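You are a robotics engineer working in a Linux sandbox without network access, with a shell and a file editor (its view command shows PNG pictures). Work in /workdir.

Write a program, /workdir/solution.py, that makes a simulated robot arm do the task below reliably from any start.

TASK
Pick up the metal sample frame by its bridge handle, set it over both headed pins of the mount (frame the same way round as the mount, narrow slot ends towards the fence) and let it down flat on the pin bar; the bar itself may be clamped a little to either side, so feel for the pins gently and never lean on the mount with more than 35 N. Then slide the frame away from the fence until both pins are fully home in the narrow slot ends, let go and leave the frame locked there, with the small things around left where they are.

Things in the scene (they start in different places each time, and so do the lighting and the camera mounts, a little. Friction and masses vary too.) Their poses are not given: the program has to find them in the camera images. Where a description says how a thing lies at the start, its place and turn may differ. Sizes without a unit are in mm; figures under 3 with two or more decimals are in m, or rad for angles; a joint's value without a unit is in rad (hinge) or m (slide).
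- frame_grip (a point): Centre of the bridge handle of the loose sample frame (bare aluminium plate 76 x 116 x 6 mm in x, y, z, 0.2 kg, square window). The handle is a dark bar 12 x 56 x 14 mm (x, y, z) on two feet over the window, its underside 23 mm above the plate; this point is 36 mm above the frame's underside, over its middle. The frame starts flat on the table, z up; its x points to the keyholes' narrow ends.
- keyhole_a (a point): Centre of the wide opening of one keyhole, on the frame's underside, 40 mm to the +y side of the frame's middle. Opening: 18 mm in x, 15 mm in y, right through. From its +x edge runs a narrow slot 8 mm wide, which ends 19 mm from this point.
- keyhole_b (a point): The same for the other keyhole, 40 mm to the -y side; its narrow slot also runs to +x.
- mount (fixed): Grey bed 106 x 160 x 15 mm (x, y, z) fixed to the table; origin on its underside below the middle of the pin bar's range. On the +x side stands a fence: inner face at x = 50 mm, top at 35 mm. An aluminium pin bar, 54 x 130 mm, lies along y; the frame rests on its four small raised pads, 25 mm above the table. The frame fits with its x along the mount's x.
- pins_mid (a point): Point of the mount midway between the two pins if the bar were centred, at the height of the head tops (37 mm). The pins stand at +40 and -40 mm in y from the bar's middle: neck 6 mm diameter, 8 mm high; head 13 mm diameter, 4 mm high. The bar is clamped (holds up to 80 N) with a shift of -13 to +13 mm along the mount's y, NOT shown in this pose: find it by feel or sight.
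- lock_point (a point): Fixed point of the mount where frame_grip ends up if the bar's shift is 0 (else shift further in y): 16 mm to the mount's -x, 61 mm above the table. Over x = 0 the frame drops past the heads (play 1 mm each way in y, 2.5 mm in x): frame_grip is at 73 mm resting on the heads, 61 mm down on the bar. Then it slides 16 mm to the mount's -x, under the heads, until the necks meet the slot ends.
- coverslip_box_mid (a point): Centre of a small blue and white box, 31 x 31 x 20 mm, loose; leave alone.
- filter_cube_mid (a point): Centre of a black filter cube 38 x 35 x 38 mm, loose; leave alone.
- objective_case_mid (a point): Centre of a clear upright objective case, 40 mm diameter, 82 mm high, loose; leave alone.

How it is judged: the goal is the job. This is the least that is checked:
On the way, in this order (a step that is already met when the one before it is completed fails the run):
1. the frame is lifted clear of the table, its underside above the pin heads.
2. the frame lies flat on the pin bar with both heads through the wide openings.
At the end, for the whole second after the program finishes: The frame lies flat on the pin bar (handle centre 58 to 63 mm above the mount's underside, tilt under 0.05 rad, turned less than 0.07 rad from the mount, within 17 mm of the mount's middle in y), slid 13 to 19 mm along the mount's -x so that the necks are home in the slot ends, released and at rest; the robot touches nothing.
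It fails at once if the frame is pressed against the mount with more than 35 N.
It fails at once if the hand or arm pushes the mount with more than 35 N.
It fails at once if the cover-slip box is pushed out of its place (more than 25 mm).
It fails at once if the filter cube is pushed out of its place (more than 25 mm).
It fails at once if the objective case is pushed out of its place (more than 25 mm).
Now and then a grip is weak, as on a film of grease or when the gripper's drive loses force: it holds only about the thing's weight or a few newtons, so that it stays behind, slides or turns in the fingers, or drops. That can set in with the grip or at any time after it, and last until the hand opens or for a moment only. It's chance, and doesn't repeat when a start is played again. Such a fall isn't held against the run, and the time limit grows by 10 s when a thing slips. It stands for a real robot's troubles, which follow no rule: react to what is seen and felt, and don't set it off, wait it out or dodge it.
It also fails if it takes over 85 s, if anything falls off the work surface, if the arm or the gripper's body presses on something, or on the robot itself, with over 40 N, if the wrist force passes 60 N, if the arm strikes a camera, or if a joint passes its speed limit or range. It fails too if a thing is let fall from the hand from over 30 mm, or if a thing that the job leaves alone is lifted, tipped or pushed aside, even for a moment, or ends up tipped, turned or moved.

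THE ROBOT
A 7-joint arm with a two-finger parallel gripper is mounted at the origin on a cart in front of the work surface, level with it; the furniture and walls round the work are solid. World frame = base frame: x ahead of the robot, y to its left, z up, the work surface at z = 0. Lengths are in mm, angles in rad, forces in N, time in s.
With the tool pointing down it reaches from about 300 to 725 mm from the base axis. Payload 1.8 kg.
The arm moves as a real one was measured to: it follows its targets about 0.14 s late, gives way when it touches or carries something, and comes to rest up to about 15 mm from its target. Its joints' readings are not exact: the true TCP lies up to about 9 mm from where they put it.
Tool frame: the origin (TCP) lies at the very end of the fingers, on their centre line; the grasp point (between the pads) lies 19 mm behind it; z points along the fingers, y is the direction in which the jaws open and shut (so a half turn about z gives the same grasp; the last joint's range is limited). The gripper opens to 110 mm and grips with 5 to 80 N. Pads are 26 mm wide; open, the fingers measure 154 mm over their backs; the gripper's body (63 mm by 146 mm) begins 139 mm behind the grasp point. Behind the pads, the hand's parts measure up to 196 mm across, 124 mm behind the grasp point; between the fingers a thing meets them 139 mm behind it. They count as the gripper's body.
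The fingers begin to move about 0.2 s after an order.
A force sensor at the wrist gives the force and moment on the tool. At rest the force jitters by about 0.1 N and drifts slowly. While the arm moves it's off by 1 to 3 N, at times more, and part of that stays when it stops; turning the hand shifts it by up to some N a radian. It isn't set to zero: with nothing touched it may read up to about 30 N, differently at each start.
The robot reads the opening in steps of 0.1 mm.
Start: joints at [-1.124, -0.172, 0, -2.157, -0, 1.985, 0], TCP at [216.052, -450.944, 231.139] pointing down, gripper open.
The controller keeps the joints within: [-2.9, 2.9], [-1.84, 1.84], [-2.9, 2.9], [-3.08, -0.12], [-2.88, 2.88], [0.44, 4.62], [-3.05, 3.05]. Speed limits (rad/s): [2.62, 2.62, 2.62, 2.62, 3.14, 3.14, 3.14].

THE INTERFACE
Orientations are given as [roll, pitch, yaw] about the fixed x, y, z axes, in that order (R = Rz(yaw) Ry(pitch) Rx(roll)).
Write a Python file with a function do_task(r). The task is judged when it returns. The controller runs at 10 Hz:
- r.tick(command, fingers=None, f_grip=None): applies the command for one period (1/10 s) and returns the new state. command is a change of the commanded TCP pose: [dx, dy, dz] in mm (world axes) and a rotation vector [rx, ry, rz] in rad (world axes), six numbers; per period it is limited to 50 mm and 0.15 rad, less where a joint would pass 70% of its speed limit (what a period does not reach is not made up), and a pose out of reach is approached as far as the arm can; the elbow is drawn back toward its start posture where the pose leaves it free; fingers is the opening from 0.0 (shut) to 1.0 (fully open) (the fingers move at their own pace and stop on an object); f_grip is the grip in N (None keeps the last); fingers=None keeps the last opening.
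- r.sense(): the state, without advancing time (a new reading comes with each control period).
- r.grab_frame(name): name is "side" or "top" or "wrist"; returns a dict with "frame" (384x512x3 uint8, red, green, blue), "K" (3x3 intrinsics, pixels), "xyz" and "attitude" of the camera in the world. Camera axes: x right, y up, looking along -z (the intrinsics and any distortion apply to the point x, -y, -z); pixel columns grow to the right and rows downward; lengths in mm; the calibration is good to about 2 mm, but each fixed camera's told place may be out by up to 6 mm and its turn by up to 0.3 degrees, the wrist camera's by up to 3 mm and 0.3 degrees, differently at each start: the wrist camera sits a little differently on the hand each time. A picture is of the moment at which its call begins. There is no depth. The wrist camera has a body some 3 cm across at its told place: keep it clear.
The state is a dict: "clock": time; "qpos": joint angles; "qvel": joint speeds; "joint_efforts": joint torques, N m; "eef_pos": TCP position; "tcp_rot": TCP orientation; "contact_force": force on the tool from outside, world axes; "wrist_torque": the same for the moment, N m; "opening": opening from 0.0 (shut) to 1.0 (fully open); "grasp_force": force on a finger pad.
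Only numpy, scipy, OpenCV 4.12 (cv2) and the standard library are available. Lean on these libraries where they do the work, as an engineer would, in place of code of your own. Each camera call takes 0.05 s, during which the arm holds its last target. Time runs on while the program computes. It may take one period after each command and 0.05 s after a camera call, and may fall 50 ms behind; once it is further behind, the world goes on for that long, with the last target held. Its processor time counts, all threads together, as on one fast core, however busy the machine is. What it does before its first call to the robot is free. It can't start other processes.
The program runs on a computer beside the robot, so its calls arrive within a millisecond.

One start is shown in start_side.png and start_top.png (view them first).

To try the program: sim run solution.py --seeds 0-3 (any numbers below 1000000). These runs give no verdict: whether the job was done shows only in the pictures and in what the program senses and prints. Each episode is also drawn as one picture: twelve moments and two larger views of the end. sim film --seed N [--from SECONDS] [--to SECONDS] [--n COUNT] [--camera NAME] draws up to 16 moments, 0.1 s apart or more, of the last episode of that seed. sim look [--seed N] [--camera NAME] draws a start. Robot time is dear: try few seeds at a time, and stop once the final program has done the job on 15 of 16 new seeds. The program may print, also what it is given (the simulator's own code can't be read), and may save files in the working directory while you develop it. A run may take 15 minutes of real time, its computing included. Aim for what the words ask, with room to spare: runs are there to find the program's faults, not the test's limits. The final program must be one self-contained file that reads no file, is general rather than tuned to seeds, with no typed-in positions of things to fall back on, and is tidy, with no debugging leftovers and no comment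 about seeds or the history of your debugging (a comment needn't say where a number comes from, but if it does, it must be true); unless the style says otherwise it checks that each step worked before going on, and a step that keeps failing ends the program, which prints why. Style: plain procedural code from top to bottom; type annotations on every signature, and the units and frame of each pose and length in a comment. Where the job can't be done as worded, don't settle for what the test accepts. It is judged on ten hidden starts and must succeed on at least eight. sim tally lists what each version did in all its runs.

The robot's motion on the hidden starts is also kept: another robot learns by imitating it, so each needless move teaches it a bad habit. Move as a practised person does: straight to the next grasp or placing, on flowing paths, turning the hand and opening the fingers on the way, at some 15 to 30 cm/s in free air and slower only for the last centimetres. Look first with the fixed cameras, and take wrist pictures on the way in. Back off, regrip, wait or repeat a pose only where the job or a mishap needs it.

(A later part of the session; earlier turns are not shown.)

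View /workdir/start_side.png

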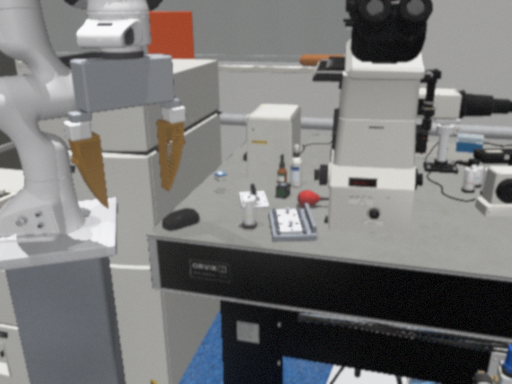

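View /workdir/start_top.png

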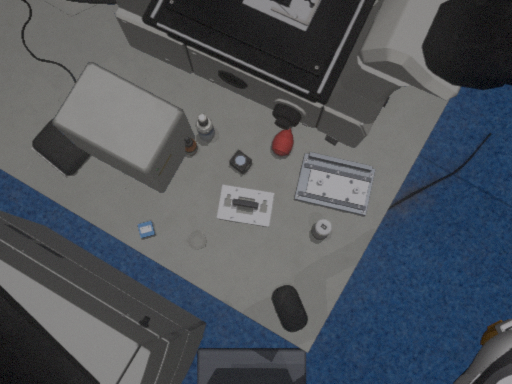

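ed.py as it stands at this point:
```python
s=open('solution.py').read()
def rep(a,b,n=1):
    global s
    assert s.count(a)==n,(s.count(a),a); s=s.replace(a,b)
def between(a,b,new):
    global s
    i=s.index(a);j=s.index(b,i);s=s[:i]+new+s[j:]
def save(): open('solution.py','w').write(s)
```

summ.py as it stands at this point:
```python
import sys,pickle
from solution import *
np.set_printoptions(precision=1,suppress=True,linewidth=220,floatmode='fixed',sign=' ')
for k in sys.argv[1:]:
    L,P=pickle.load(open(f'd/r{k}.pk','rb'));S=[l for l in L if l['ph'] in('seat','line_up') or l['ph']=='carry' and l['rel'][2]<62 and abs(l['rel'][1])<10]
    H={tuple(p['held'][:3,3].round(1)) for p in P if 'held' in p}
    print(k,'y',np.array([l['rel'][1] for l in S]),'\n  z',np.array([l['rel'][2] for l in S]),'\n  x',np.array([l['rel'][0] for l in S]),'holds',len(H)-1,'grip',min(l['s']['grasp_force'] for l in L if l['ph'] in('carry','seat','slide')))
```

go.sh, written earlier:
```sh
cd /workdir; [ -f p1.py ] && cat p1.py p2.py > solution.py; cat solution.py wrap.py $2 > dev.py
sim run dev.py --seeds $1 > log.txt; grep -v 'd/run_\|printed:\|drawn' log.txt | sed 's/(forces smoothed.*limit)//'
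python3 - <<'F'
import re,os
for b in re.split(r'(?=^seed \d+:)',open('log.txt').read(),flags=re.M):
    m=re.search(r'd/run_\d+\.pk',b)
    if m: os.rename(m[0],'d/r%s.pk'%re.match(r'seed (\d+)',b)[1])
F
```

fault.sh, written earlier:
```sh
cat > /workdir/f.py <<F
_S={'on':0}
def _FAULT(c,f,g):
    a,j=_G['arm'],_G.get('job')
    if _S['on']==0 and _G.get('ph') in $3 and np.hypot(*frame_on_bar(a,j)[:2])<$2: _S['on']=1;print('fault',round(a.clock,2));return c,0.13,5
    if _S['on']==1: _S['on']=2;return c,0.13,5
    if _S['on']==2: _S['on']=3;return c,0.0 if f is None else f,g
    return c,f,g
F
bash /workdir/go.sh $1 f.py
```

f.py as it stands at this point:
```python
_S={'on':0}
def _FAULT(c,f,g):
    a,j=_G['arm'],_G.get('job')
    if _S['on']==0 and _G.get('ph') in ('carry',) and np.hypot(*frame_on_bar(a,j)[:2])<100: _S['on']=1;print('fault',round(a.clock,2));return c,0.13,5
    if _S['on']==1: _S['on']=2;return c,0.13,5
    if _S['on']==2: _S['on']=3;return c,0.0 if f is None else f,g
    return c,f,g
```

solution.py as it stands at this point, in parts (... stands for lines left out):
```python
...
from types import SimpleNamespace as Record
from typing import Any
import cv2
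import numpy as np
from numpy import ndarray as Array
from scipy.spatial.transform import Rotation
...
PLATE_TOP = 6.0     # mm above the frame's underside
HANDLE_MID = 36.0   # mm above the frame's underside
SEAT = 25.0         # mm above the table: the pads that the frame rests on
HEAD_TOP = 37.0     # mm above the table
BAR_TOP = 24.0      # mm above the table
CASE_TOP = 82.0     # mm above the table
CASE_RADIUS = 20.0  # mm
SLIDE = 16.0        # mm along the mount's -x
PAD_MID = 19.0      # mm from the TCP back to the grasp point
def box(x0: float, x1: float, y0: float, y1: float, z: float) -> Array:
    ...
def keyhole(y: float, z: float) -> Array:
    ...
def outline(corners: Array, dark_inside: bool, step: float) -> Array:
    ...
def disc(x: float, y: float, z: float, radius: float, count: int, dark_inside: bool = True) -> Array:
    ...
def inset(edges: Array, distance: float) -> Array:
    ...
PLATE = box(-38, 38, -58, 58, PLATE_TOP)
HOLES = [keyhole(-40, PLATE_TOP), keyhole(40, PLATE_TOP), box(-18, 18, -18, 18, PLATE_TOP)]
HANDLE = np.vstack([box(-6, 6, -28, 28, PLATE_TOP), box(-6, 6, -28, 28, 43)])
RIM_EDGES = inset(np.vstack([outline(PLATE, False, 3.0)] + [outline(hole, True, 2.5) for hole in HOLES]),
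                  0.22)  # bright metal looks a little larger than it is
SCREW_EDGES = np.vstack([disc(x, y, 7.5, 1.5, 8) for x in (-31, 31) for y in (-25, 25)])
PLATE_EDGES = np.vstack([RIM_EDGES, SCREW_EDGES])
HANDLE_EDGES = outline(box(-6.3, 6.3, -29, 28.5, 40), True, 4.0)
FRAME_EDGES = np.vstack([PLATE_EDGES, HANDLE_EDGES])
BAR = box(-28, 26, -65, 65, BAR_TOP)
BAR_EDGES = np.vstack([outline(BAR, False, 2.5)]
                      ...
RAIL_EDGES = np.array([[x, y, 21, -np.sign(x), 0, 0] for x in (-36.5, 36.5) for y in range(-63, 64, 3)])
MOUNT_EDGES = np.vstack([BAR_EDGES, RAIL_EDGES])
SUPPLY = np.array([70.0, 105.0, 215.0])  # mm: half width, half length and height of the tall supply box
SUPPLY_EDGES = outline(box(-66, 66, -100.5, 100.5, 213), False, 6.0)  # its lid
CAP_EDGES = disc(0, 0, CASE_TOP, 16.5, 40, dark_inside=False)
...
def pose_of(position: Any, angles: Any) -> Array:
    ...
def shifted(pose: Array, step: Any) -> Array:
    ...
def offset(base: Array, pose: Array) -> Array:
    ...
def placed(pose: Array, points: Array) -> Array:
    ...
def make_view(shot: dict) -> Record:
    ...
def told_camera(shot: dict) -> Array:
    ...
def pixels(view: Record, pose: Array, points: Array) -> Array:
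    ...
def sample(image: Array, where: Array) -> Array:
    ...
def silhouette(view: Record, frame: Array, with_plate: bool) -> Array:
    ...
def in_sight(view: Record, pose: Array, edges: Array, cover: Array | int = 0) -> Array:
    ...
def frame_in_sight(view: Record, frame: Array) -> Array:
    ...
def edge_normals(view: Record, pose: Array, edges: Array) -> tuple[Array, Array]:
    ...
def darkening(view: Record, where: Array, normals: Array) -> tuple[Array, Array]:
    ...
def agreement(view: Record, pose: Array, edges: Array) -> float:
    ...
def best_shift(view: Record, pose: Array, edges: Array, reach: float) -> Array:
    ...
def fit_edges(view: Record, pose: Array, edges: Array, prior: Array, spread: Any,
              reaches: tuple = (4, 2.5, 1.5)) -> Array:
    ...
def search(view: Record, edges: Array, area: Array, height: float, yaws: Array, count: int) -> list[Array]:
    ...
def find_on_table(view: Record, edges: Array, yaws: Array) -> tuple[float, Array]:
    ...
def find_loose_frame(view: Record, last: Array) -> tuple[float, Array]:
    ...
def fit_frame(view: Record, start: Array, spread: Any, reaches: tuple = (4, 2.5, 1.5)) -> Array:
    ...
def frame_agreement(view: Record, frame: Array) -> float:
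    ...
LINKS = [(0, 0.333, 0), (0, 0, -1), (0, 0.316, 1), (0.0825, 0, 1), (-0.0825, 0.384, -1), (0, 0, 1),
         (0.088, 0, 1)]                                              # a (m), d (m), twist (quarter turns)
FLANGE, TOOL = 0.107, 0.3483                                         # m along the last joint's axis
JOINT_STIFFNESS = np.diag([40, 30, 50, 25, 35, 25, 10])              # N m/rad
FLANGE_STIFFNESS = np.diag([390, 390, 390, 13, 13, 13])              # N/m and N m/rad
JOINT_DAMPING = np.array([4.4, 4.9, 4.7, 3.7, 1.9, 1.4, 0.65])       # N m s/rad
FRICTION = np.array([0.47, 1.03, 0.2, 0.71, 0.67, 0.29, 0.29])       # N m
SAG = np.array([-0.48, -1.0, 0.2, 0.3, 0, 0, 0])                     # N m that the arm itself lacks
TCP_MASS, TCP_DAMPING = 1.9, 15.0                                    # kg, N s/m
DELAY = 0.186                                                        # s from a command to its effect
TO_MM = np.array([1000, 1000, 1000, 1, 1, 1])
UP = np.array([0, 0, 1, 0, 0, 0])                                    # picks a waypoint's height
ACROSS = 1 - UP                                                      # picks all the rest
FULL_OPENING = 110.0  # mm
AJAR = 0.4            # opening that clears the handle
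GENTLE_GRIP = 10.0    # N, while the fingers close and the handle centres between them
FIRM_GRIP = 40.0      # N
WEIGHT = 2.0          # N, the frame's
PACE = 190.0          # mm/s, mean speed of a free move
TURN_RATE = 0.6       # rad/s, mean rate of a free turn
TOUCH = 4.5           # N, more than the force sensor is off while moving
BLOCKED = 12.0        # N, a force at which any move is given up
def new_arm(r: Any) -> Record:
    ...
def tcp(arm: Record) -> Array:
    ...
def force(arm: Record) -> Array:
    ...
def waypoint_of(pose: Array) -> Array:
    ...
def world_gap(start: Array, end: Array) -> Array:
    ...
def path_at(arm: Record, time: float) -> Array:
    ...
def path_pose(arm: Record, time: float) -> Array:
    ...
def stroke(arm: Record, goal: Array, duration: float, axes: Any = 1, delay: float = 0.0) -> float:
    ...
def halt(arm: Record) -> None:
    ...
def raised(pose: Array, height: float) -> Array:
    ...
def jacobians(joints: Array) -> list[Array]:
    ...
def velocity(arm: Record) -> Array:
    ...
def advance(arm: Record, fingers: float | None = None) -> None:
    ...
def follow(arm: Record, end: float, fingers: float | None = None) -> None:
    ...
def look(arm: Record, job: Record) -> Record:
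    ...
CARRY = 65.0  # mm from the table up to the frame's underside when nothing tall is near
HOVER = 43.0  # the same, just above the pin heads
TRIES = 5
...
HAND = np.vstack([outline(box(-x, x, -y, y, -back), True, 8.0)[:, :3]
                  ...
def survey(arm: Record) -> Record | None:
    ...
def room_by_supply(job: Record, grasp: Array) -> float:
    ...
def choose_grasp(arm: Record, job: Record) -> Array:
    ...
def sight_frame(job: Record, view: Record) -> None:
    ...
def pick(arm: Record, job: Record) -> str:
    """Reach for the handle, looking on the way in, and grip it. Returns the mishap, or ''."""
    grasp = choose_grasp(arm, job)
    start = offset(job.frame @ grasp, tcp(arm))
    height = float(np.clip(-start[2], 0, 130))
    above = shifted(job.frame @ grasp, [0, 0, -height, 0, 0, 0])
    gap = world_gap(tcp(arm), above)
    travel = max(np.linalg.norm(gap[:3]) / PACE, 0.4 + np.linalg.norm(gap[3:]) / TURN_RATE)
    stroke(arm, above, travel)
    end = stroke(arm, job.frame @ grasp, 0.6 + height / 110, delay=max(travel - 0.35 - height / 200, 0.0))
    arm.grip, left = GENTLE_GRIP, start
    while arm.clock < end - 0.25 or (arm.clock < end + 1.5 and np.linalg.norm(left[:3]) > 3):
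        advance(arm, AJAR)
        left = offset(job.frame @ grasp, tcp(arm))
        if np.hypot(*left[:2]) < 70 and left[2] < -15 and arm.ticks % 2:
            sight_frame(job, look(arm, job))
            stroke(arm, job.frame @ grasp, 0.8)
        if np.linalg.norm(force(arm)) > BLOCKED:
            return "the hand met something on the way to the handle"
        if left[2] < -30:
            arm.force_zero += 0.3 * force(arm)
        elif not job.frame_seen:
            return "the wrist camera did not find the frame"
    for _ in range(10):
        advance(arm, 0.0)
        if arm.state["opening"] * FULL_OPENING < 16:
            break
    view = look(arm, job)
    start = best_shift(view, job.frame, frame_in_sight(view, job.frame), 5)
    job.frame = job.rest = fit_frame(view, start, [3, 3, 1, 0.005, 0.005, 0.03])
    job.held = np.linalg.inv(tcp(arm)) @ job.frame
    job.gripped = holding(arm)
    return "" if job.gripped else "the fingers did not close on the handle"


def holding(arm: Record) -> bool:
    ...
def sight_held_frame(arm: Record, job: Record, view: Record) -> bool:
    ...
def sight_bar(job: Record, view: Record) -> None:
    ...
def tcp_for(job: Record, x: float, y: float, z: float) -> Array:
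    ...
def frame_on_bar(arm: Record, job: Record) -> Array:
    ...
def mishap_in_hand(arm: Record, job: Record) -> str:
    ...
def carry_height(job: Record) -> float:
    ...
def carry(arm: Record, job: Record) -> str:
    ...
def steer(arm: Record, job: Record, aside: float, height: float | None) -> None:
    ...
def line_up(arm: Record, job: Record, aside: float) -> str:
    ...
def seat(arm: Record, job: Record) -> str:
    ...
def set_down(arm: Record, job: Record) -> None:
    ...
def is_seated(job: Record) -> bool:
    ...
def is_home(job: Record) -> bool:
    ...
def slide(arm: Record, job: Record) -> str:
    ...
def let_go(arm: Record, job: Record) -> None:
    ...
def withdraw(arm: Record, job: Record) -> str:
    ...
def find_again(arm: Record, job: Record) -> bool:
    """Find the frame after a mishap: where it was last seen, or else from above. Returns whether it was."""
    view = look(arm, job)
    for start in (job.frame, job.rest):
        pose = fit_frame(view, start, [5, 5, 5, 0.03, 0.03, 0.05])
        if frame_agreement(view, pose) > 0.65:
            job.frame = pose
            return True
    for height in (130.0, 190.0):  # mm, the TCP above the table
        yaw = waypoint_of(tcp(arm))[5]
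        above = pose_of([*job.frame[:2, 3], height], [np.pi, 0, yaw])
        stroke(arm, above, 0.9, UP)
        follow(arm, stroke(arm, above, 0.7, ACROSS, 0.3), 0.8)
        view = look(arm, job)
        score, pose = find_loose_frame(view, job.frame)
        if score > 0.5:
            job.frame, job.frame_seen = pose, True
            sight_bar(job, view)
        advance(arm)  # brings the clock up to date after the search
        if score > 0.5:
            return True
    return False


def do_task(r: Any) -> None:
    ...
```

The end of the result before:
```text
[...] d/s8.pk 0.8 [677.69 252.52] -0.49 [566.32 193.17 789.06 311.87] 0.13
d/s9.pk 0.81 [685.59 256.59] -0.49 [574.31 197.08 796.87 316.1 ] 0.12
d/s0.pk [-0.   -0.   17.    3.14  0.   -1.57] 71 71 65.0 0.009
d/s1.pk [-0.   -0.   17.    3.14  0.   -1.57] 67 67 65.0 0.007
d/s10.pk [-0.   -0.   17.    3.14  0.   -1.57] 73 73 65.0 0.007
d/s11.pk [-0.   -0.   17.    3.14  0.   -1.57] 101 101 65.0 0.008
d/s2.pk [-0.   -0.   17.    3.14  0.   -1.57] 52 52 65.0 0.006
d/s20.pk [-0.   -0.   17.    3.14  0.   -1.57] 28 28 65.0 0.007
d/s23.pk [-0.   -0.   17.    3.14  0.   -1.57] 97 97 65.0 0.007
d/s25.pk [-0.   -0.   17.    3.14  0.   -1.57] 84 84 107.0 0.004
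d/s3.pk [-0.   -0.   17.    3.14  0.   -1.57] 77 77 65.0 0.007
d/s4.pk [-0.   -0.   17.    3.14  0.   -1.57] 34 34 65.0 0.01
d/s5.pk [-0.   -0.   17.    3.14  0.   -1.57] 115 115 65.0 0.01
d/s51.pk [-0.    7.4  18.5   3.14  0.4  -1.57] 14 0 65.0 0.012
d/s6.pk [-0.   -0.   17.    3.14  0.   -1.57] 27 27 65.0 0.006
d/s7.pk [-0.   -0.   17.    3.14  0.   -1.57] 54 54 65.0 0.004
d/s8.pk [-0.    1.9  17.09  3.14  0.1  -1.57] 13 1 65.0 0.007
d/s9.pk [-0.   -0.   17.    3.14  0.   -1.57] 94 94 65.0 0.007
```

```bash
cd /workdir; python3 - <<'E'
from ed import *
rep('''    start = offset(job.frame @ grasp, tcp(arm))
    height = float(np.clip(-start[2], 0, 130))
''','''    left = world_gap(tcp(arm), job.frame @ grasp)[:3]
    height = float(np.clip(-left[2], 0, 130))
''')
rep("arm.grip, left = GENTLE_GRIP, start","arm.grip = GENTLE_GRIP")
rep("np.linalg.norm(left[:3]) > 3)","np.linalg.norm(left) > 3)")
rep("        left = offset(job.frame @ grasp, tcp(arm))\n        if np.hypot(*left[:2]) < 70 and","        left = world_gap(tcp(arm), job.frame @ grasp)[:3]\n        if np.hypot(*offset(job.frame @ grasp, tcp(arm))[:2]) < 70 and")
rep('''        stroke(arm, above, 0.9, UP)
        follow(arm, stroke(arm, above, 0.7, ACROSS, 0.3), 0.8)
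''','''        travel = 0.5 + np.hypot(*world_gap(tcp(arm), above)[:2]) / PACE
        stroke(arm, above, 0.9, UP)
        follow(arm, stroke(arm, above, travel, ACROSS, 0.5), 0.8)
''')
rep("FULL_OPENING < 16:","FULL_OPENING < 14:")
save()
E
bash go.sh 51; bash fault.sh 2 70 "('carry',)"; bash fault.sh 9 100 "('carry',)"; python3 summ.py 51; python3 show.py 51 3.5 12 | cut -c1-170 | awk 'NR%2==0'
```

View /workdir/a.png

```text
seed 51: ran (12.35 s, 0.3 s of it while the program computed)
  peaks : {'wrist_N': 7.59, 'joint_speed': 0.18}
    The frame is locked on the mount.
    survey@0.5 pick@5.2 carry@7.6 line_up@7.6 seat@8.8 slide@9.8 let_go@10.1 withdraw@11.1
    final [-16.172, -0.968, 25.182, -0.006, -0.007, 0.001]
1 run
seed 2: ran (16.59 s, 0.29 s of it while the program computed)
  peaks : {'wrist_N': 12.8, 'joint_speed': 0.25}
    fault 6.64
    Mishap: the keyholes would not line up with the pins.
    The frame is locked on the mount.
    survey@0.4 pick@5.0 carry@7.2 line_up@10.2[the keyholes would not line up with the pins] seat@10.2[the keyholes would not line up with the pins] set_down@11.1 let_go@11.4 find_again@11.5 pick@12.8 slide@14.0 let_go@14.3 withdraw@15.3
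    final [-16.315, 0.146, 26.765, 0.001, -0.009, 0.0]
1 run
seed 9: ran (18.59 s, 0.44 s of it while the program computed)
  peaks : {'wrist_N': 9.23, 'joint_speed': 0.61}
    fault 5.38
    Mishap: the frame fell from the fingers.
    The frame is locked on the mount.
    survey@0.4 pick@4.4 carry@6.0[the frame fell from the fingers] set_down@6.0 let_go@6.4 find_again@8.1 pick@10.6 carry@12.6 line_up@12.6 seat@13.8 slide@16.0 let_go@16.3 withdraw@17.3
    final [-16.346, 0.64, 26.252, 0.002, -0.008, -0.001]
1 run
51 y [ 2.1  1.0  0.7  0.7  0.7  0.3  0.2  0.1 -0.1 -0.1  0.0] 
  z [ 57.2  52.1  45.1  42.4  41.6  41.2  38.9  35.8  30.5  26.9  26.0] 
  x [-1.0 -0.3 -0.2 -0.9 -0.5  0.1  0.7  1.1  1.4  1.4  1.5] holds 1 grip 39.999033036021956
3.70 pick  [ 521.1  116.7  116.2] e [ 0.1 -3.0  0.2] F [ 0.3  0.1  1.5] rel [  25.9  214.7  116.4 -236.3  165.0   45.3] o44.0 g0
3.95 pick  [ 526.4  141.1   87.6] e [-0.4 -1.7  0.3] F [ 0.4  1.5 -0.8] rel [  31.1  239.1   87.8 -236.1  164.6   46.1] o44.0 g0
4.20 pick  [ 530.4  154.0   58.2] e [ 0.8 -1.4  0.3] F [ 1.0 -0.3  1.1] rel [  35.0  252.0   58.4 -236.0  164.3   46.1] o44.0 g0
4.45 pick  [ 529.8  163.9   34.5] e [ 1.0 -0.3  0.1] F [-0.9 -0.4  0.3] rel [  34.4  261.9   34.8 -235.4  164.5   46.3] o44.0 g0
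4.70 pick  [ 527.1  169.5   21.4] e [ 0.4 -0.1  0.0] F [-0.7  0.3 -0.5] rel [  31.6  267.5   21.6 -235.4  164.6   46.3] o44.0 g0
4.90 pick  [ 526.0  170.5   18.8] e [ 0.0 -0.4  0.4] F [-0.3 -0.3 -0.2] rel [  30.6  268.5   19.1 -235.2  164.7   46.4] o44.0 g0
5.10 pick  [ 526.0  170.8   18.2] e [ 0.1 -0.2 -0.4] F [-0.0  0.3 -0.5] rel [  30.5  268.8   18.4 -235.0  164.8   46.5] o18.1 g0
5.35 carry [ 525.9  170.8   18.0] e [ 0.1 -0.2 -0.6] F [-0.9 -0.2 -1.6] rel [ 34.8 262.8   0.4  -0.7  -1.3  35.0] o9.6 g40
5.60 carry [ 526.1  169.9   20.5] e [ 0.3 -1.0 -1.8] F [-1.6 -0.7 -3.6] rel [ 35.0 262.0   2.9  -0.5  -1.3  34.6] o9.6 g40
5.85 carry [ 523.8  167.9   39.9] e [-1.9 -2.8 -4.5] F [-1.0  0.5 -5.1] rel [ 32.7 260.0  22.3  -0.3  -1.1  35.0] o9.6 g40
6.10 carry [ 523.6  154.2   70.7] e [-0.3 -2.5 -1.2] F [-0.5  1.1 -1.6] rel [ 32.6 246.2  53.2  -0.9  -1.4  34.0] o9.6 g40
6.35 carry [ 520.6  116.9   83.0] e [ 1.8 -0.1  0.4] F [-0.9  0.3 -1.7] rel [ 29.5 208.5  65.5  -1.8  -1.5  29.1] o9.6 g40
6.60 carry [ 511.4   53.5   80.8] e [ 0.5 -2.6 -1.8] F [-0.2 -0.6 -1.1] rel [ 20.2 144.8  63.3  -1.9  -0.8  21.4] o9.6 g40
6.85 carry [502.7 -11.8  80.9] e [ 0.3 -2.2 -1.7] F [-1.2  0.2 -0.1] rel [11.2 79.2 63.4 -1.5 -0.4 12.6] o9.6 g40
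7.10 carry [494.0 -62.3  80.6] e [-1.8 -1.4 -2.0] F [-0.3 -1.4  0.5] rel [ 2.3 28.5 63.0 -1.0 -0.2  5.1] o9.6 g40
7.35 carry [491.7 -86.4  79.7] e [-0.8  0.4  0.8] F [ 0.4 -1.1  0.4] rel [-0.2  5.9 62.8 -0.5 -0.2  0.8] o9.6 g40
7.60 carry [491.5 -91.5  68.8] e [-0.4 -0.0  1.1] F [-0.1  0.1 -1.3] rel [-0.3  1.0 52.1 -0.3  0.0 -0.4] o9.6 g40
7.85 seat  [490.7 -92.0  59.2] e [-1.1  0.5 -1.0] F [ 0.5  1.0 -0.4] rel [-0.9  0.7 42.4 -0.1  0.5 -0.5] o9.6 g40
8.10 seat  [491.6 -92.3  58.2] e [-0.0  0.3  0.4] F [-0.0 -0.1  0.6] rel [ 0.1  0.3 41.2 -0.2  0.1 -0.3] o9.6 g40
8.35 seat  [492.4 -92.6  52.7] e [ 0.9  0.1  0.9] F [-0.4 -0.4  1.4] rel [ 1.1  0.1 35.8 -0.2 -0.0 -0.1] o9.6 g40
8.60 seat  [492.7 -92.6  43.8] e [ 1.3  0.1  0.2] F [ 0.1  0.4  0.7] rel [ 1.4 -0.1 26.9 -0.2  0.0 -0.0] o9.6 g40
8.90 slide [492.7 -92.5  42.9] e [ 0.0  0.3  0.1] F [-1.2  0.2  5.3] rel [ 1.5  0.1 26.0  0.2 -0.1 -0.1] o9.6 g40
9.10 slide [492.6 -92.5  42.9] e [ 0.4  0.3  0.2] F [-0.5  0.3  4.6] rel [ 1.4  0.1 26.0  0.2 -0.1 -0.1] o9.6 g40
9.30 slide [491.9 -92.7  42.8] e [ 3.6 -0.1  0.8] F [ 2.4  0.3  4.0] rel [ 0.7 -0.1 25.9  0.1 -0.4  0.0] o9.6 g40
9.50 slide [486.6 -93.4  42.7] e [ 5.9 -0.8  1.3] F [ 2.4  0.1  4.0] rel [-4.5 -0.8 25.8 -0.1 -0.6  0.1] o9.6 g40
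9.70 slide [477.8 -93.9  42.6] e [ 5.8 -1.3  1.2] F [ 2.0  0.1  3.1] rel [-13.3  -1.4  25.7  -0.2  -0.6   0.2] o9.6 g40
9.90 let_g [474.8 -93.7  42.6] e [ 0.3  0.2  0.0] F [ 2.7 -0.8  1.5] rel [-16.2  -1.2  25.8  -0.4  -0.9  -0.1] o9.6 g40
10.10 let_g [475.1 -93.5  42.6] e [ 0.6  0.4  0.0] F [-0.1 -0.0  2.8] rel [-15.9  -1.0  25.8  -0.4  -1.0  -0.1] o33.7 g0
10.30 withd [474.6 -92.9  42.7] e [ 0.2  1.0  0.1] F [ 0.1  0.3  2.0] rel [-16.4  -0.4  25.9  -0.2  -0.8   0.0] o43.9 g0
10.50 withd [474.6 -91.9  49.1] e [ 0.1  2.0 -2.0] F [-0.9 -0.1  1.5] rel [-16.5   0.7  32.2   0.3  -0.6   0.3] o44.0 g0
10.70 withd [475.2 -91.5  71.9] e [ 0.7  2.4 -2.5] F [-0.2  1.5  2.9] rel [-15.9   1.2  55.0   0.4  -0.5   0.4] o44.0 g0
10.90 withd [475.6 -92.2  96.6] e [ 1.1  1.7  0.4] F [ 1.3 -0.6  2.7] rel [-15.5   0.3  79.8  -0.0  -0.9   0.3] o44.0 g0
pic 3.70 fr 0.82->0.82 [ 0.0 -0.0  0.0  0.0 -0.1 -0.0] bar False 0.00/0 0.00 [493.8 -97.8  -0.2] held [ 0.0  0.0  0.0]
pic 4.20 fr 0.81->0.81 [-0.0  0.0 -0.1  0.0  0.0  0.0] bar False 0.00/0 0.00 [493.8 -97.8  -0.2] held [ 0.0  0.0  0.0]
pic 5.20 fr 0.80->0.80 [-0.0 -0.3 -0.4 -1.6 -0.1  0.1] bar False 0.00/0 0.00 [493.8 -97.8  -0.2] held [13.4 -2.0 13.7]
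pic 5.60 fr 0.79->0.80 [-0.0 -0.3 -0.4 -1.5 -0.1  0.1] bar False 0.00/0 0.00 [493.8 -97.8  -0.2] held [13.4 -2.0 13.7]
pic 6.10 fr 0.75->0.75 [ 0.0 -0.2 -0.3 -1.2 -0.2  0.0] bar False 0.00/0 0.00 [493.8 -97.8  -0.2] held [13.4 -2.0 13.7]
pic 6.60 fr 0.73->0.72 [ 0.0  0.0 -0.4 -0.7 -0.2 -0.0] bar False 0.47/40 0.73 [493.8 -97.8  -0.2] held [13.4 -2.0 13.7]
pic 7.10 fr 0.68->0.69 [ 0.0 -0.1 -0.5 -1.2 -0.2 -0.1] bar True 0.79/53 0.85 [493.8 -99.4  -1.0] held [13.4 -2.0 13.7]
pic 7.60 fr 0.69->0.69 [ 0.0 -0.1 -0.4 -0.9 -0.1 -0.1] bar True 0.83/29 0.86 [493.4 -99.6  -1.0] held [13.4 -2.0 13.7]
pic 8.10 fr 0.71->0.70 [ 0.0 -0.1 -0.4 -1.1 -0.1 -0.1] bar True 0.82/36 0.84 [493.2 -99.6  -1.0] held [13.4 -2.0 13.7]
pic 8.60 fr 0.73->0.73 [ 0.0  0.1 -0.5 -0.6 -0.1 -0.0] bar True 0.69/33 0.84 [493.1 -99.4  -1.0] held [13.4 -2.0 13.7]
pic 11.00 fr 0.77->0.77 [ 0.1 -0.3  0.4 -0.4 -0.1  0.0] bar True 0.80/23 0.83 [494.0 -99.9  -0.7] held [13.4 -2.0 13.7]
```

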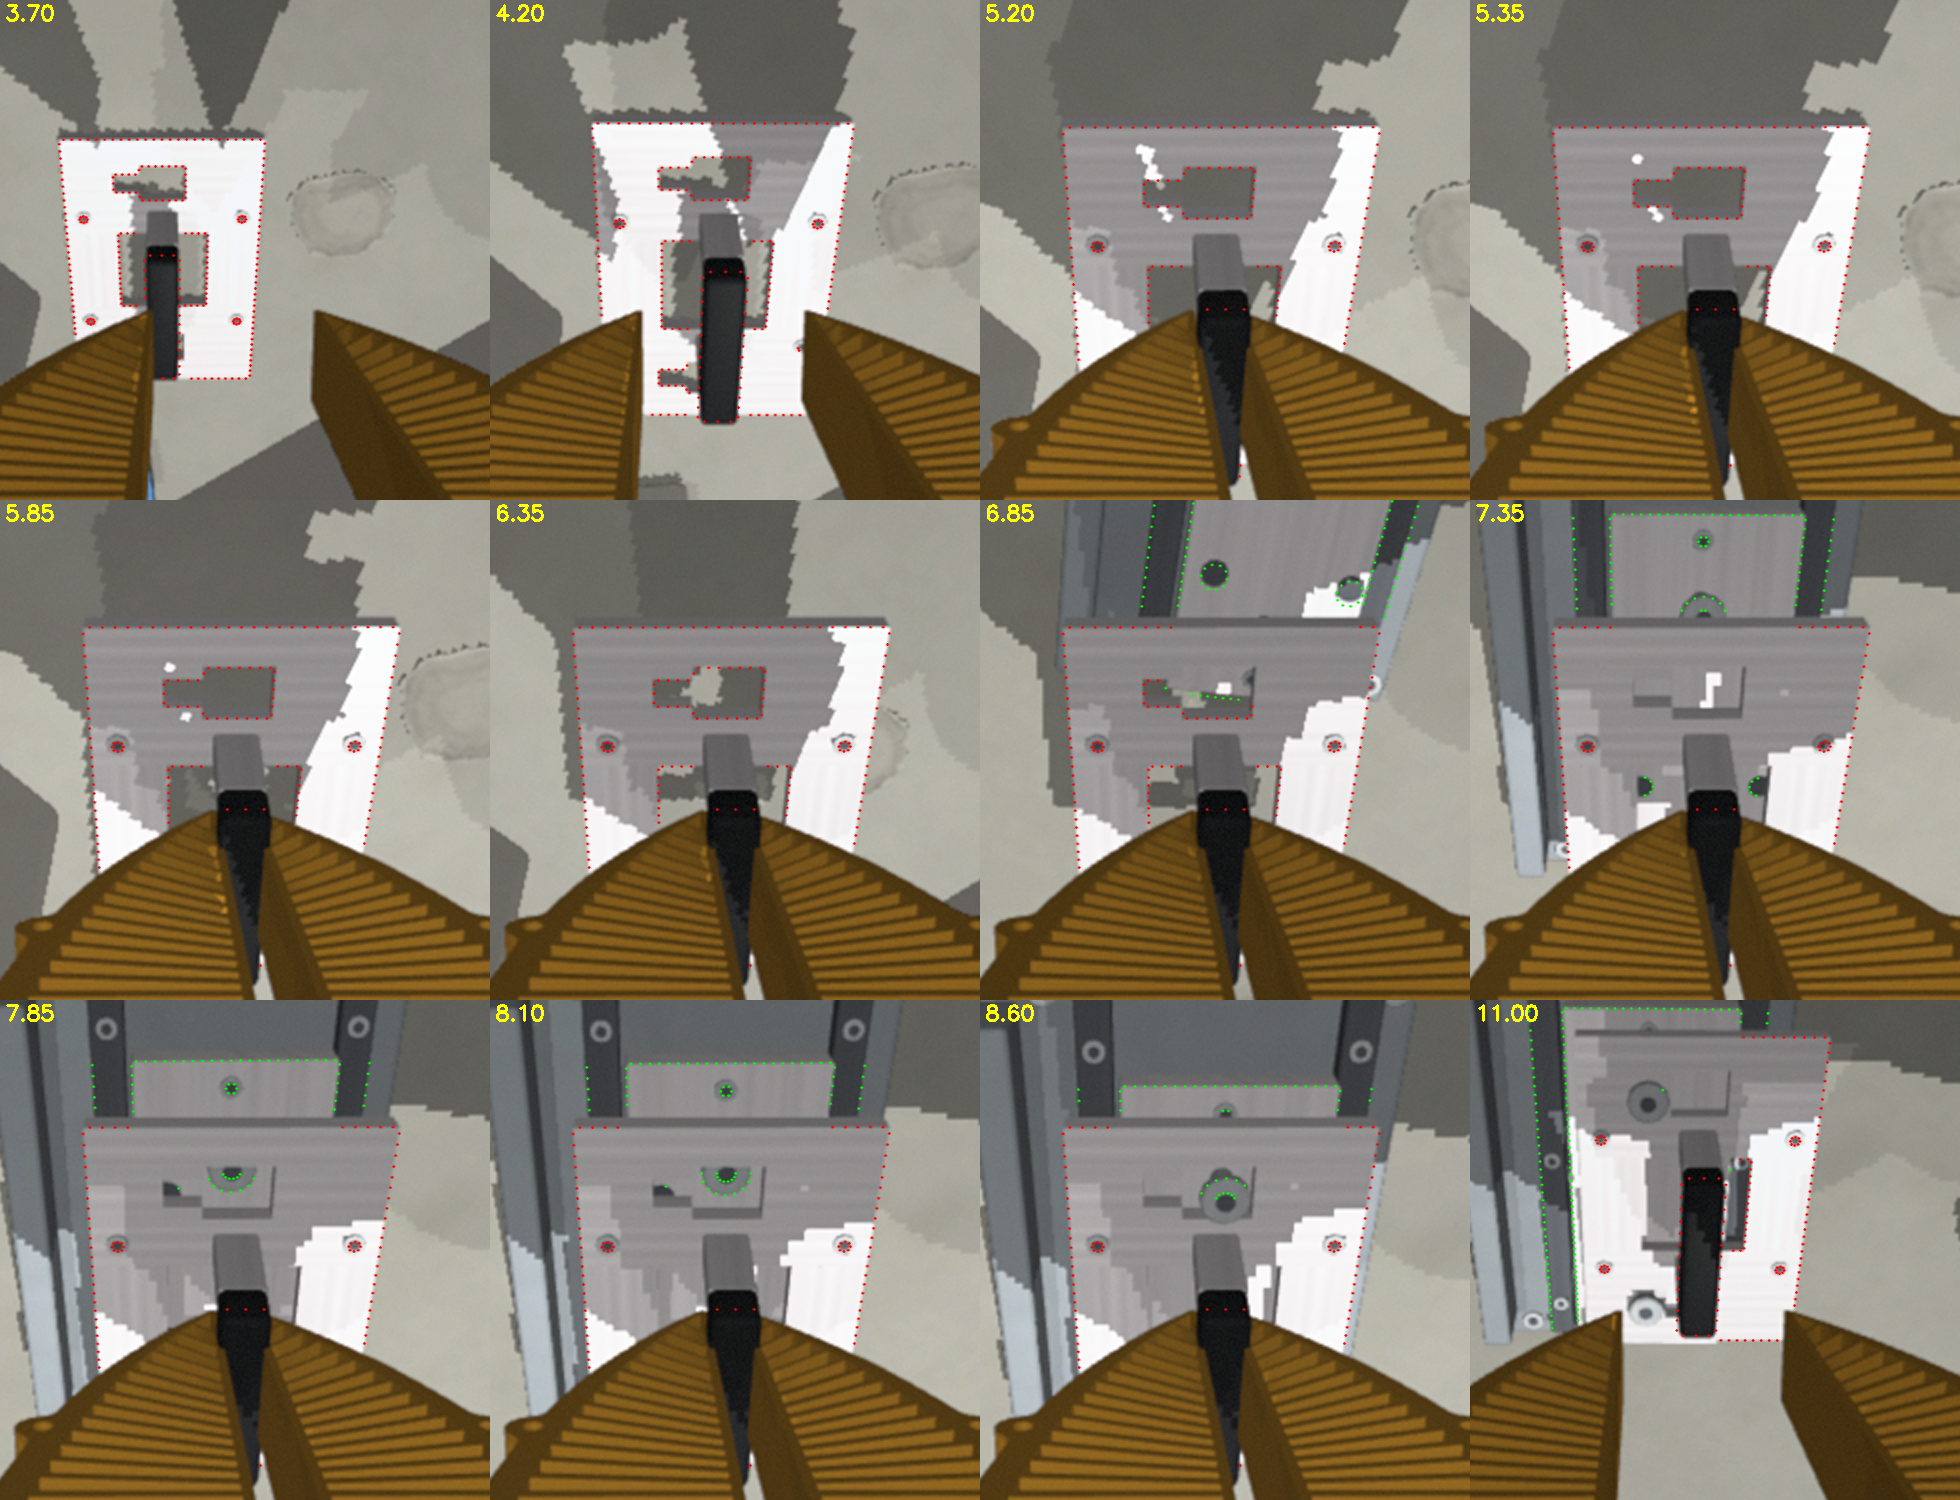

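```bash
cd /workdir; python3 show.py 2 6.8 11.5 | cut -c1-170; python3 show.py 9 13.2 16.2 | cut -c1-170
```

```text
6.84 carry [ 554.1 -128.0   81.9] e [-0.1  0.1 -0.2] F [ 0.8 -0.4  0.8] rel [-2.0 15.3 64.1 -0.6 -0.3  2.4] o11.3 g5
6.99 carry [ 558.0 -140.6   80.0] e [ 1.4 -0.7  1.6] F [-0.6 -1.3  2.0] rel [ 0.2  3.8 62.2 -0.5 -0.5  0.7] o14.2 g0
7.09 carry [ 557.9 -143.4   77.4] e [ 0.7 -0.5  3.2] F [-0.8  0.1  1.2] rel [-0.1  1.0 59.7 -0.5 -0.3  0.2] o14.3 g0
7.24 carry [ 558.6 -143.5   76.3] e [ 1.1 -0.2  8.9] F [-2.0  1.3  6.8] rel [ 0.5  9.2 42.6 17.0 -0.2  0.6] o9.2 g40
7.34 line_ [ 558.7 -143.5   76.1] e [  1.1   0.1  12.4] F [-3.6  2.4 10.4] rel [ 0.7  9.2 42.5 17.0 -0.3  0.5] o9.2 g40
7.49 line_ [ 558.8 -143.8   76.1] e [  0.8   0.9  12.6] F [-2.7  4.5 10.8] rel [ 0.9  8.6 42.7 15.9 -0.1  0.0] o9.2 g40
7.59 line_ [ 559.5 -145.0   76.2] e [ 1.2  0.5  8.7] F [-1.3  3.2  8.1] rel [ 1.3  5.9 42.4 11.5  0.1 -0.3] o9.2 g40
7.74 line_ [ 559.6 -143.7   77.6] e [ 1.2  3.0  3.1] F [-1.7  2.6  5.6] rel [ 1.3  7.0 42.8  5.0  0.9 -0.4] o9.2 g40
7.84 line_ [ 559.5 -142.3   78.8] e [ 1.1  4.8  1.8] F [-2.5  1.7  4.8] rel [ 1.4  7.4 43.9  2.2  0.8 -0.2] o9.2 g40
7.99 line_ [ 559.8 -142.0   79.1] e [ 1.4  5.5  1.5] F [-2.5  3.9  6.6] rel [  1.5   7.8  43.8   0.7   1.1   0.1] o9.2 g40
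8.09 line_ [ 560.3 -143.8   78.7] e [ 1.9  4.1  1.0] F [-1.7  3.7  7.0] rel [ 2.0  6.0 43.4  0.6  0.7 -0.1] o9.2 g40
8.24 line_ [ 560.7 -146.5   77.7] e [ 2.3  2.3 -0.3] F [-1.3  3.8  5.9] rel [ 2.4  3.3 42.6  0.5  0.1 -0.4] o9.2 g40
8.34 line_ [ 560.7 -146.6   77.7] e [ 2.3  2.6 -0.4] F [-1.1  4.0  5.8] rel [ 2.4  3.2 42.6  0.5 -0.1 -0.3] o9.2 g40
8.49 line_ [ 560.6 -147.6   77.8] e [ 2.1  2.0 -0.4] F [-0.1  3.2  4.8] rel [ 2.2  3.5 41.0 -4.2  0.5 -0.3] o9.2 g40
8.59 line_ [ 560.4 -148.4   77.8] e [ 1.9  1.3 -0.4] F [ 0.4  3.1  3.5] rel [ 1.9  2.7 41.0 -4.2  0.5 -0.3] o9.2 g40
8.74 line_ [ 556.4 -151.9   75.4] e [-2.2 -1.7 -2.9] F [ 0.9  2.1 -2.0] rel [-2.6 -0.4 38.8 -4.2  1.2 -0.1] o9.2 g40
8.84 line_ [ 555.0 -152.0   74.2] e [-3.6 -1.0 -4.5] F [-0.0  0.8 -0.4] rel [-4.0  0.0 37.6 -3.2  1.3  0.1] o9.2 g40
8.99 line_ [ 554.9 -152.5   74.2] e [-3.7 -0.3 -5.0] F [-0.1  1.3 -1.1] rel [-3.9 -1.5 36.5 -6.2  1.2 -0.0] o9.2 g40
9.09 line_ [ 555.1 -153.0   74.4] e [-3.6 -0.3 -4.9] F [-0.1  1.2 -1.6] rel [-3.7 -1.6 36.8 -5.2  1.0 -0.1] o9.2 g40
9.24 line_ [ 555.4 -153.3   74.7] e [-3.2 -0.4 -4.7] F [-0.4  1.2 -1.9] rel [-3.4 -1.5 37.4 -4.0  0.7 -0.1] o9.2 g40
9.34 line_ [ 556.5 -153.6   75.7] e [-2.1 -0.6 -3.9] F [-0.1  1.2 -0.9] rel [-2.3 -1.5 38.4 -3.1  0.3  0.0] o9.2 g40
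9.49 line_ [ 557.8 -155.3   78.2] e [-0.7 -2.3 -1.8] F [-0.1  0.1 -1.4] rel [-0.9 -2.8 41.3 -1.5 -0.1 -0.0] o9.2 g40
9.59 line_ [ 558.3 -156.4   79.5] e [-0.2 -3.4 -0.5] F [-0.5 -0.4 -1.2] rel [-0.5 -3.7 42.7 -0.8 -0.2 -0.1] o9.2 g40
9.74 line_ [ 558.6 -156.6   80.1] e [ 0.0 -3.5  0.1] F [ 0.0  0.6 -1.1] rel [-0.0 -3.7 43.4 -0.4 -0.3 -0.1] o9.2 g40
9.84 line_ [ 558.6 -156.5   80.0] e [ 0.0 -3.5  0.2] F [-0.3  0.2 -0.5] rel [-0.1 -3.6 43.4 -0.4 -0.3 -0.1] o9.2 g40
9.99 line_ [ 558.5 -156.3   80.0] e [-0.1 -3.3  0.2] F [-0.2  0.4 -0.2] rel [-0.2 -3.4 43.4 -0.3 -0.3 -0.1] o9.2 g40
10.09 line_ [ 558.4 -155.7   79.9] e [-0.1 -2.7  0.2] F [ 0.1 -0.1 -0.1] rel [-0.2 -2.8 43.3 -0.3 -0.2 -0.0] o9.2 g40
10.24 line_ [ 558.5 -154.9   79.9] e [-0.0 -1.9  0.2] F [-0.1 -0.1 -0.1] rel [-0.1 -1.9 43.0 -0.3 -0.2  0.1] o9.2 g40
10.34 set_d [ 558.5 -154.7   79.8] e [ 0.1  0.0  0.0] F [-0.1 -0.0 -0.1] rel [-0.1 -1.7 43.0 -0.2 -0.2  0.1] o9.2 g40
10.44 set_d [ 558.5 -154.7   79.9] e [ 0.1  0.0  0.0] F [ 0.1  0.0 -0.3] rel [-0.1 -1.7 43.0 -0.2 -0.2  0.1] o9.2 g40
10.54 set_d [ 558.5 -154.7   79.8] e [ 0.1  0.0  0.4] F [-0.1  0.1 -0.4] rel [-0.1 -1.7 43.0 -0.2 -0.2  0.1] o9.2 g40
10.64 set_d [ 558.3 -154.7   79.2] e [-0.1  0.1  0.9] F [ 0.1  0.2 -0.4] rel [-0.3 -1.6 42.4 -0.2 -0.1  0.1] o9.2 g40
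10.74 set_d [ 558.6 -154.6   77.5] e [ 0.2  0.1  1.1] F [ 0.1  0.3 -0.1] rel [-0.0 -1.6 40.7 -0.2 -0.1  0.1] o9.2 g40
10.84 set_d [ 559.2 -154.6   74.6] e [ 0.8  0.1  1.1] F [-0.3  0.2  0.1] rel [ 0.6 -1.6 37.8 -0.2 -0.1  0.2] o9.2 g40
10.94 set_d [ 559.5 -154.3   70.7] e [ 1.0  0.4  0.8] F [-0.2 -0.2  0.2] rel [ 0.9 -1.4 33.9 -0.1 -0.2  0.3] o9.2 g40
11.04 set_d [ 559.6 -154.0   66.0] e [ 1.1  0.7  0.4] F [-0.0  0.2  0.3] rel [ 1.0 -1.0 29.2 -0.0 -0.2  0.4] o9.2 g40
11.14 set_d [ 560.1 -153.8   64.4] e [ 1.7  0.9  3.6] F [-2.0  2.0  6.8] rel [ 1.6 -0.8 27.6 -0.1 -0.4  0.4] o9.2 g40
11.24 let_g [ 560.1 -153.7   64.4] e [-0.1 -0.1  0.0] F [-2.2  2.0  7.8] rel [ 1.6 -0.8 27.5 -0.1 -0.4  0.4] o9.2 g40
11.34 let_g [ 560.1 -153.6   64.4] e [-0.1 -0.0  0.1] F [-1.8  1.3  5.8] rel [ 1.6 -0.7 27.6 -0.1 -0.4  0.4] o9.2 g40
11.44 let_g [ 560.1 -153.6   64.4] e [-0.1 -0.0  0.1] F [-0.0  0.2  2.1] rel [ 1.6 -0.7 27.6 -0.1 -0.4  0.4] o33.5 g0
pic 6.84 fr 0.56->0.56 [ 0.0 -0.1  0.3 -0.1  0.1 -0.2] bar True 0.80/35 0.87 [ 558.5 -143.6    1.8] held [-0.8 -0.4 15.9]
pic 7.09 fr 0.61->0.63 [-0.1 -0.0 -1.2 -0.2  0.1  0.4] bar True 0.82/32 0.87 [ 558.3 -143.2    1.8] held [-9.7 -0.3 31.8]
pic 7.34 fr 0.63->0.66 [-0.2  0.3  0.4 -0.2  0.0 -0.3] bar True 0.81/32 0.88 [ 558.2 -143.2    1.5] held [-9.7 -0.3 31.8]
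pic 7.59 fr 0.62->0.62 [-0.0  0.0 -0.0  0.0  0.2 -0.0] bar True 0.81/33 0.87 [ 558.2 -143.3    1.4] held [-11.7   0.0  32.1]
pic 7.84 fr 0.58->0.58 [ 0.0 -0.0 -0.0 -0.1  0.1 -0.1] bar True 0.83/35 0.85 [ 558.3 -143.0    1.2] held [-12.8   0.1  32.3]
pic 8.09 fr 0.51->0.56 [-0.1  0.8  0.3  0.8  0.1 -0.1] bar True 0.83/35 0.87 [ 558.3 -143.1    1.0] held [-12.8   0.1  32.3]
pic 8.34 fr 0.62->0.62 [ 0.0 -0.0 -0.1 -0.2 -0.0 -0.1] bar True 0.84/33 0.84 [ 558.2 -143.0    0.8] held [-14.6   0.4  33.9]
pic 8.59 fr 0.56->0.58 [ 0.2 -0.3 -0.2 -0.8  0.1 -0.1] bar True 0.84/37 0.83 [ 558.2 -143.1    0.7] held [-14.6   0.4  33.9]
pic 8.84 fr 0.66->0.65 [ 0.0  0.1  0.5  1.6 -0.0 -0.0] bar True 0.75/39 0.77 [ 558.3 -143.0    0.6] held [-13.2   0.2  35.5]
pic 9.09 fr 0.70->0.69 [-0.0  0.2  0.1  1.6 -0.0 -0.0] bar True 0.78/37 0.83 [ 558.4 -143.0    0.5] held [-13.2   0.2  35.5]
pic 9.34 fr 0.68->0.67 [ 0.0  0.1  0.9  1.9  0.0 -0.0] bar True 0.84/35 0.82 [ 558.4 -143.0    0.2] held [-13.2   0.2  35.5]
pic 9.59 fr 0.70->0.71 [ 0.0 -0.0  0.4  1.4  0.1 -0.0] bar True 0.82/33 0.84 [ 558.3 -143.0    0.2] held [-13.2   0.2  35.5]
pic 9.84 fr 0.73->0.72 [-0.0  0.1  0.6  1.6  0.0 -0.0] bar True 0.83/35 0.82 [ 558.3 -143.0    0.1] held [-13.2   0.2  35.5]
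pic 10.09 fr 0.70->0.69 [ 0.0  0.1  0.5  1.6  0.0 -0.0] bar True 0.82/35 0.82 [ 558.4 -143.1    0.3] held [-13.2   0.2  35.5]
pic 11.44 fr 0.73->0.73 [ 0.0  0.0 -0.0  0.0 -0.0 -0.0] bar True 0.68/53 0.82 [ 558.4 -143.1    0.3] held [-13.2   0.2  35.5]
13.24 seat  [ 564.4   28.2   56.4] e [ 1.4 -1.6 -0.7] F [-0.2  0.0  1.0] rel [ 1.4 -1.8 37.3 -0.5  0.0 -0.4] o9.6 g40
13.39 seat  [ 564.1   28.5   53.3] e [ 1.1 -1.3  0.6] F [-0.5  0.2  0.3] rel [ 1.2 -1.5 34.2 -1.0 -0.2 -0.0] o9.6 g40
13.49 seat  [ 563.6   28.5   50.8] e [ 0.6 -1.3  1.4] F [-0.3  0.7  0.1] rel [ 0.8 -1.5 31.7 -1.0 -0.3 -0.0] o9.6 g40
13.64 seat  [ 563.7   27.9   46.7] e [ 0.7 -1.9  2.2] F [ 0.0 -0.1  0.4] rel [ 0.8 -2.1 27.8 -0.8 -0.3 -0.1] o9.6 g40
13.74 seat  [ 563.6   27.6   45.6] e [ 0.7 -2.3  3.8] F [-2.1 -1.0  6.5] rel [ 0.8 -2.5 26.7 -0.9 -0.2 -0.2] o9.6 g40
13.94 slide [ 563.5   27.6   45.6] e [-0.2 -0.0  0.0] F [-1.5  0.2  6.8] rel [ 0.8 -2.6 26.7 -0.6 -0.1 -0.3] o9.6 g40
14.04 slide [ 563.4   27.6   45.6] e [-0.3 -0.0  0.0] F [-1.0 -0.2  6.6] rel [ 0.7 -2.6 26.7 -0.7 -0.1 -0.4] o9.6 g40
14.14 slide [ 563.4   27.7   45.6] e [-0.3 -0.2  0.1] F [-1.0 -1.1  6.8] rel [ 0.7 -2.5 26.7 -0.6 -0.1 -0.3] o9.6 g40
14.24 slide [ 563.5   27.7   45.6] e [-0.2 -0.9  0.4] F [-2.1 -0.2  8.0] rel [ 0.8 -2.4 26.7 -0.2  0.0 -0.4] o9.6 g40
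14.34 slide [ 563.5   27.7   45.6] e [-0.2 -1.6  0.8] F [-1.3 -1.4  7.8] rel [ 0.7 -2.4 26.7 -0.4  0.0 -0.3] o9.6 g40
14.44 slide [ 563.5   27.8   45.6] e [-0.3 -2.2  1.2] F [-1.1 -1.7  7.8] rel [ 0.7 -2.3 26.7 -0.2  0.1 -0.1] o9.6 g40
14.54 slide [ 563.6   27.7   45.6] e [-0.2 -2.3  1.5] F [-1.8 -0.1  8.7] rel [ 0.8 -2.4 26.7 -0.0  0.1 -0.3] o9.6 g40
14.64 slide [ 563.6   27.8   45.6] e [-0.2 -2.2  1.5] F [-1.6 -2.2  8.0] rel [ 0.8 -2.3 26.7 -0.4  0.1 -0.1] o9.6 g40
14.74 slide [ 563.5   27.9   45.6] e [-0.2 -2.1  1.5] F [-1.2 -2.3  7.4] rel [ 0.7 -2.2 26.7 -0.2  0.1 -0.4] o9.6 g40
14.84 slide [ 563.5   27.9   45.6] e [-0.2 -2.2  1.5] F [-1.8 -1.9  8.0] rel [ 0.7 -2.2 26.7 -0.2  0.1 -0.3] o9.6 g40
14.94 slide [ 563.5   28.0   45.7] e [-0.2 -2.1  1.6] F [-1.2 -2.8  7.7] rel [ 0.8 -2.2 26.8 -0.5  0.1 -0.1] o9.6 g40
15.04 slide [ 563.6   28.2   45.7] e [-0.2 -1.9  1.6] F [-1.0 -2.6  7.3] rel [ 0.8 -2.0 26.8 -0.3  0.1 -0.3] o9.6 g40
15.14 slide [ 563.6   28.2   45.7] e [-0.2 -1.9  1.6] F [-0.8 -2.3  7.3] rel [ 0.8 -1.9 26.8 -0.3  0.1 -0.3] o9.6 g40
15.24 slide [ 563.6   28.2   45.8] e [-0.1 -1.9  1.6] F [-0.8 -2.7  5.2] rel [ 0.8 -2.0 26.9 -0.6  0.1 -0.1] o9.6 g40
15.34 slide [ 563.6   29.9   45.8] e [ 0.3 -0.2  1.7] F [-0.1 -2.1  3.6] rel [ 0.8 -0.2 26.9 -0.1  0.1 -0.3] o9.6 g40
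15.44 slide [ 563.4   30.4   45.7] e [ 1.6  0.3  1.6] F [ 0.9 -1.2  3.5] rel [ 0.6  0.3 26.8 -0.1 -0.1 -0.3] o9.6 g40
15.54 slide [ 562.8   30.7   45.6] e [ 3.4  0.5  1.5] F [ 1.5 -1.3  3.9] rel [ 0.0  0.6 26.7 -0.2 -0.5 -0.2] o9.6 g40
15.64 slide [ 560.0   32.4   45.6] e [ 4.0  2.1  1.5] F [ 1.7 -0.8  3.9] rel [-2.8  2.3 26.7  0.3 -0.5 -0.1] o9.6 g40
15.74 slide [ 556.4   32.5   45.7] e [ 4.4  2.1  1.6] F [ 1.7  0.2  3.3] rel [-6.4  2.2 26.7  0.3 -0.5 -0.0] o9.6 g40
15.84 slide [ 553.5   31.6   45.6] e [ 5.9  1.0  1.5] F [ 2.0 -0.7  3.2] rel [-9.2  1.2 26.7 -0.0 -0.9 -0.1] o9.6 g40
15.94 slide [ 549.0   31.6   45.6] e [ 5.6  1.0  1.5] F [ 1.4 -0.3  3.5] rel [-13.7   1.2  26.7   0.4  -0.7  -0.1] o9.6 g40
16.04 slide [ 546.4   31.3   45.8] e [ 6.6  0.6  1.6] F [ 3.1 -0.4  0.9] rel [-16.3   0.8  26.8   0.3  -1.0   0.1] o9.6 g40
16.14 let_g [ 546.5   31.3   45.7] e [ 0.2  0.0  0.2] F [ 2.4  0.5  1.9] rel [-16.1   0.8  26.8   0.2  -1.5   0.2] o9.6 g40
pic 13.24 fr 0.81->0.82 [ 0.1  0.1  0.3  1.5  0.3 -0.3] bar True 0.78/35 0.75 [ 562.2   27.3    2.4] held [  2.7   0.7  16.6]
pic 13.49 fr 0.81->0.81 [ 0.1  0.1  0.1  1.5  0.3 -0.3] bar True 0.78/35 0.81 [ 562.2   27.3    2.3] held [  2.7   0.7  16.6]
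pic 13.79 fr 0.81->0.81 [ 0.1  0.2  0.1  1.8 -0.1 -0.1] bar True 0.75/31 0.83 [ 562.1   27.5    2.3] held [  2.7   0.7  16.6]
```

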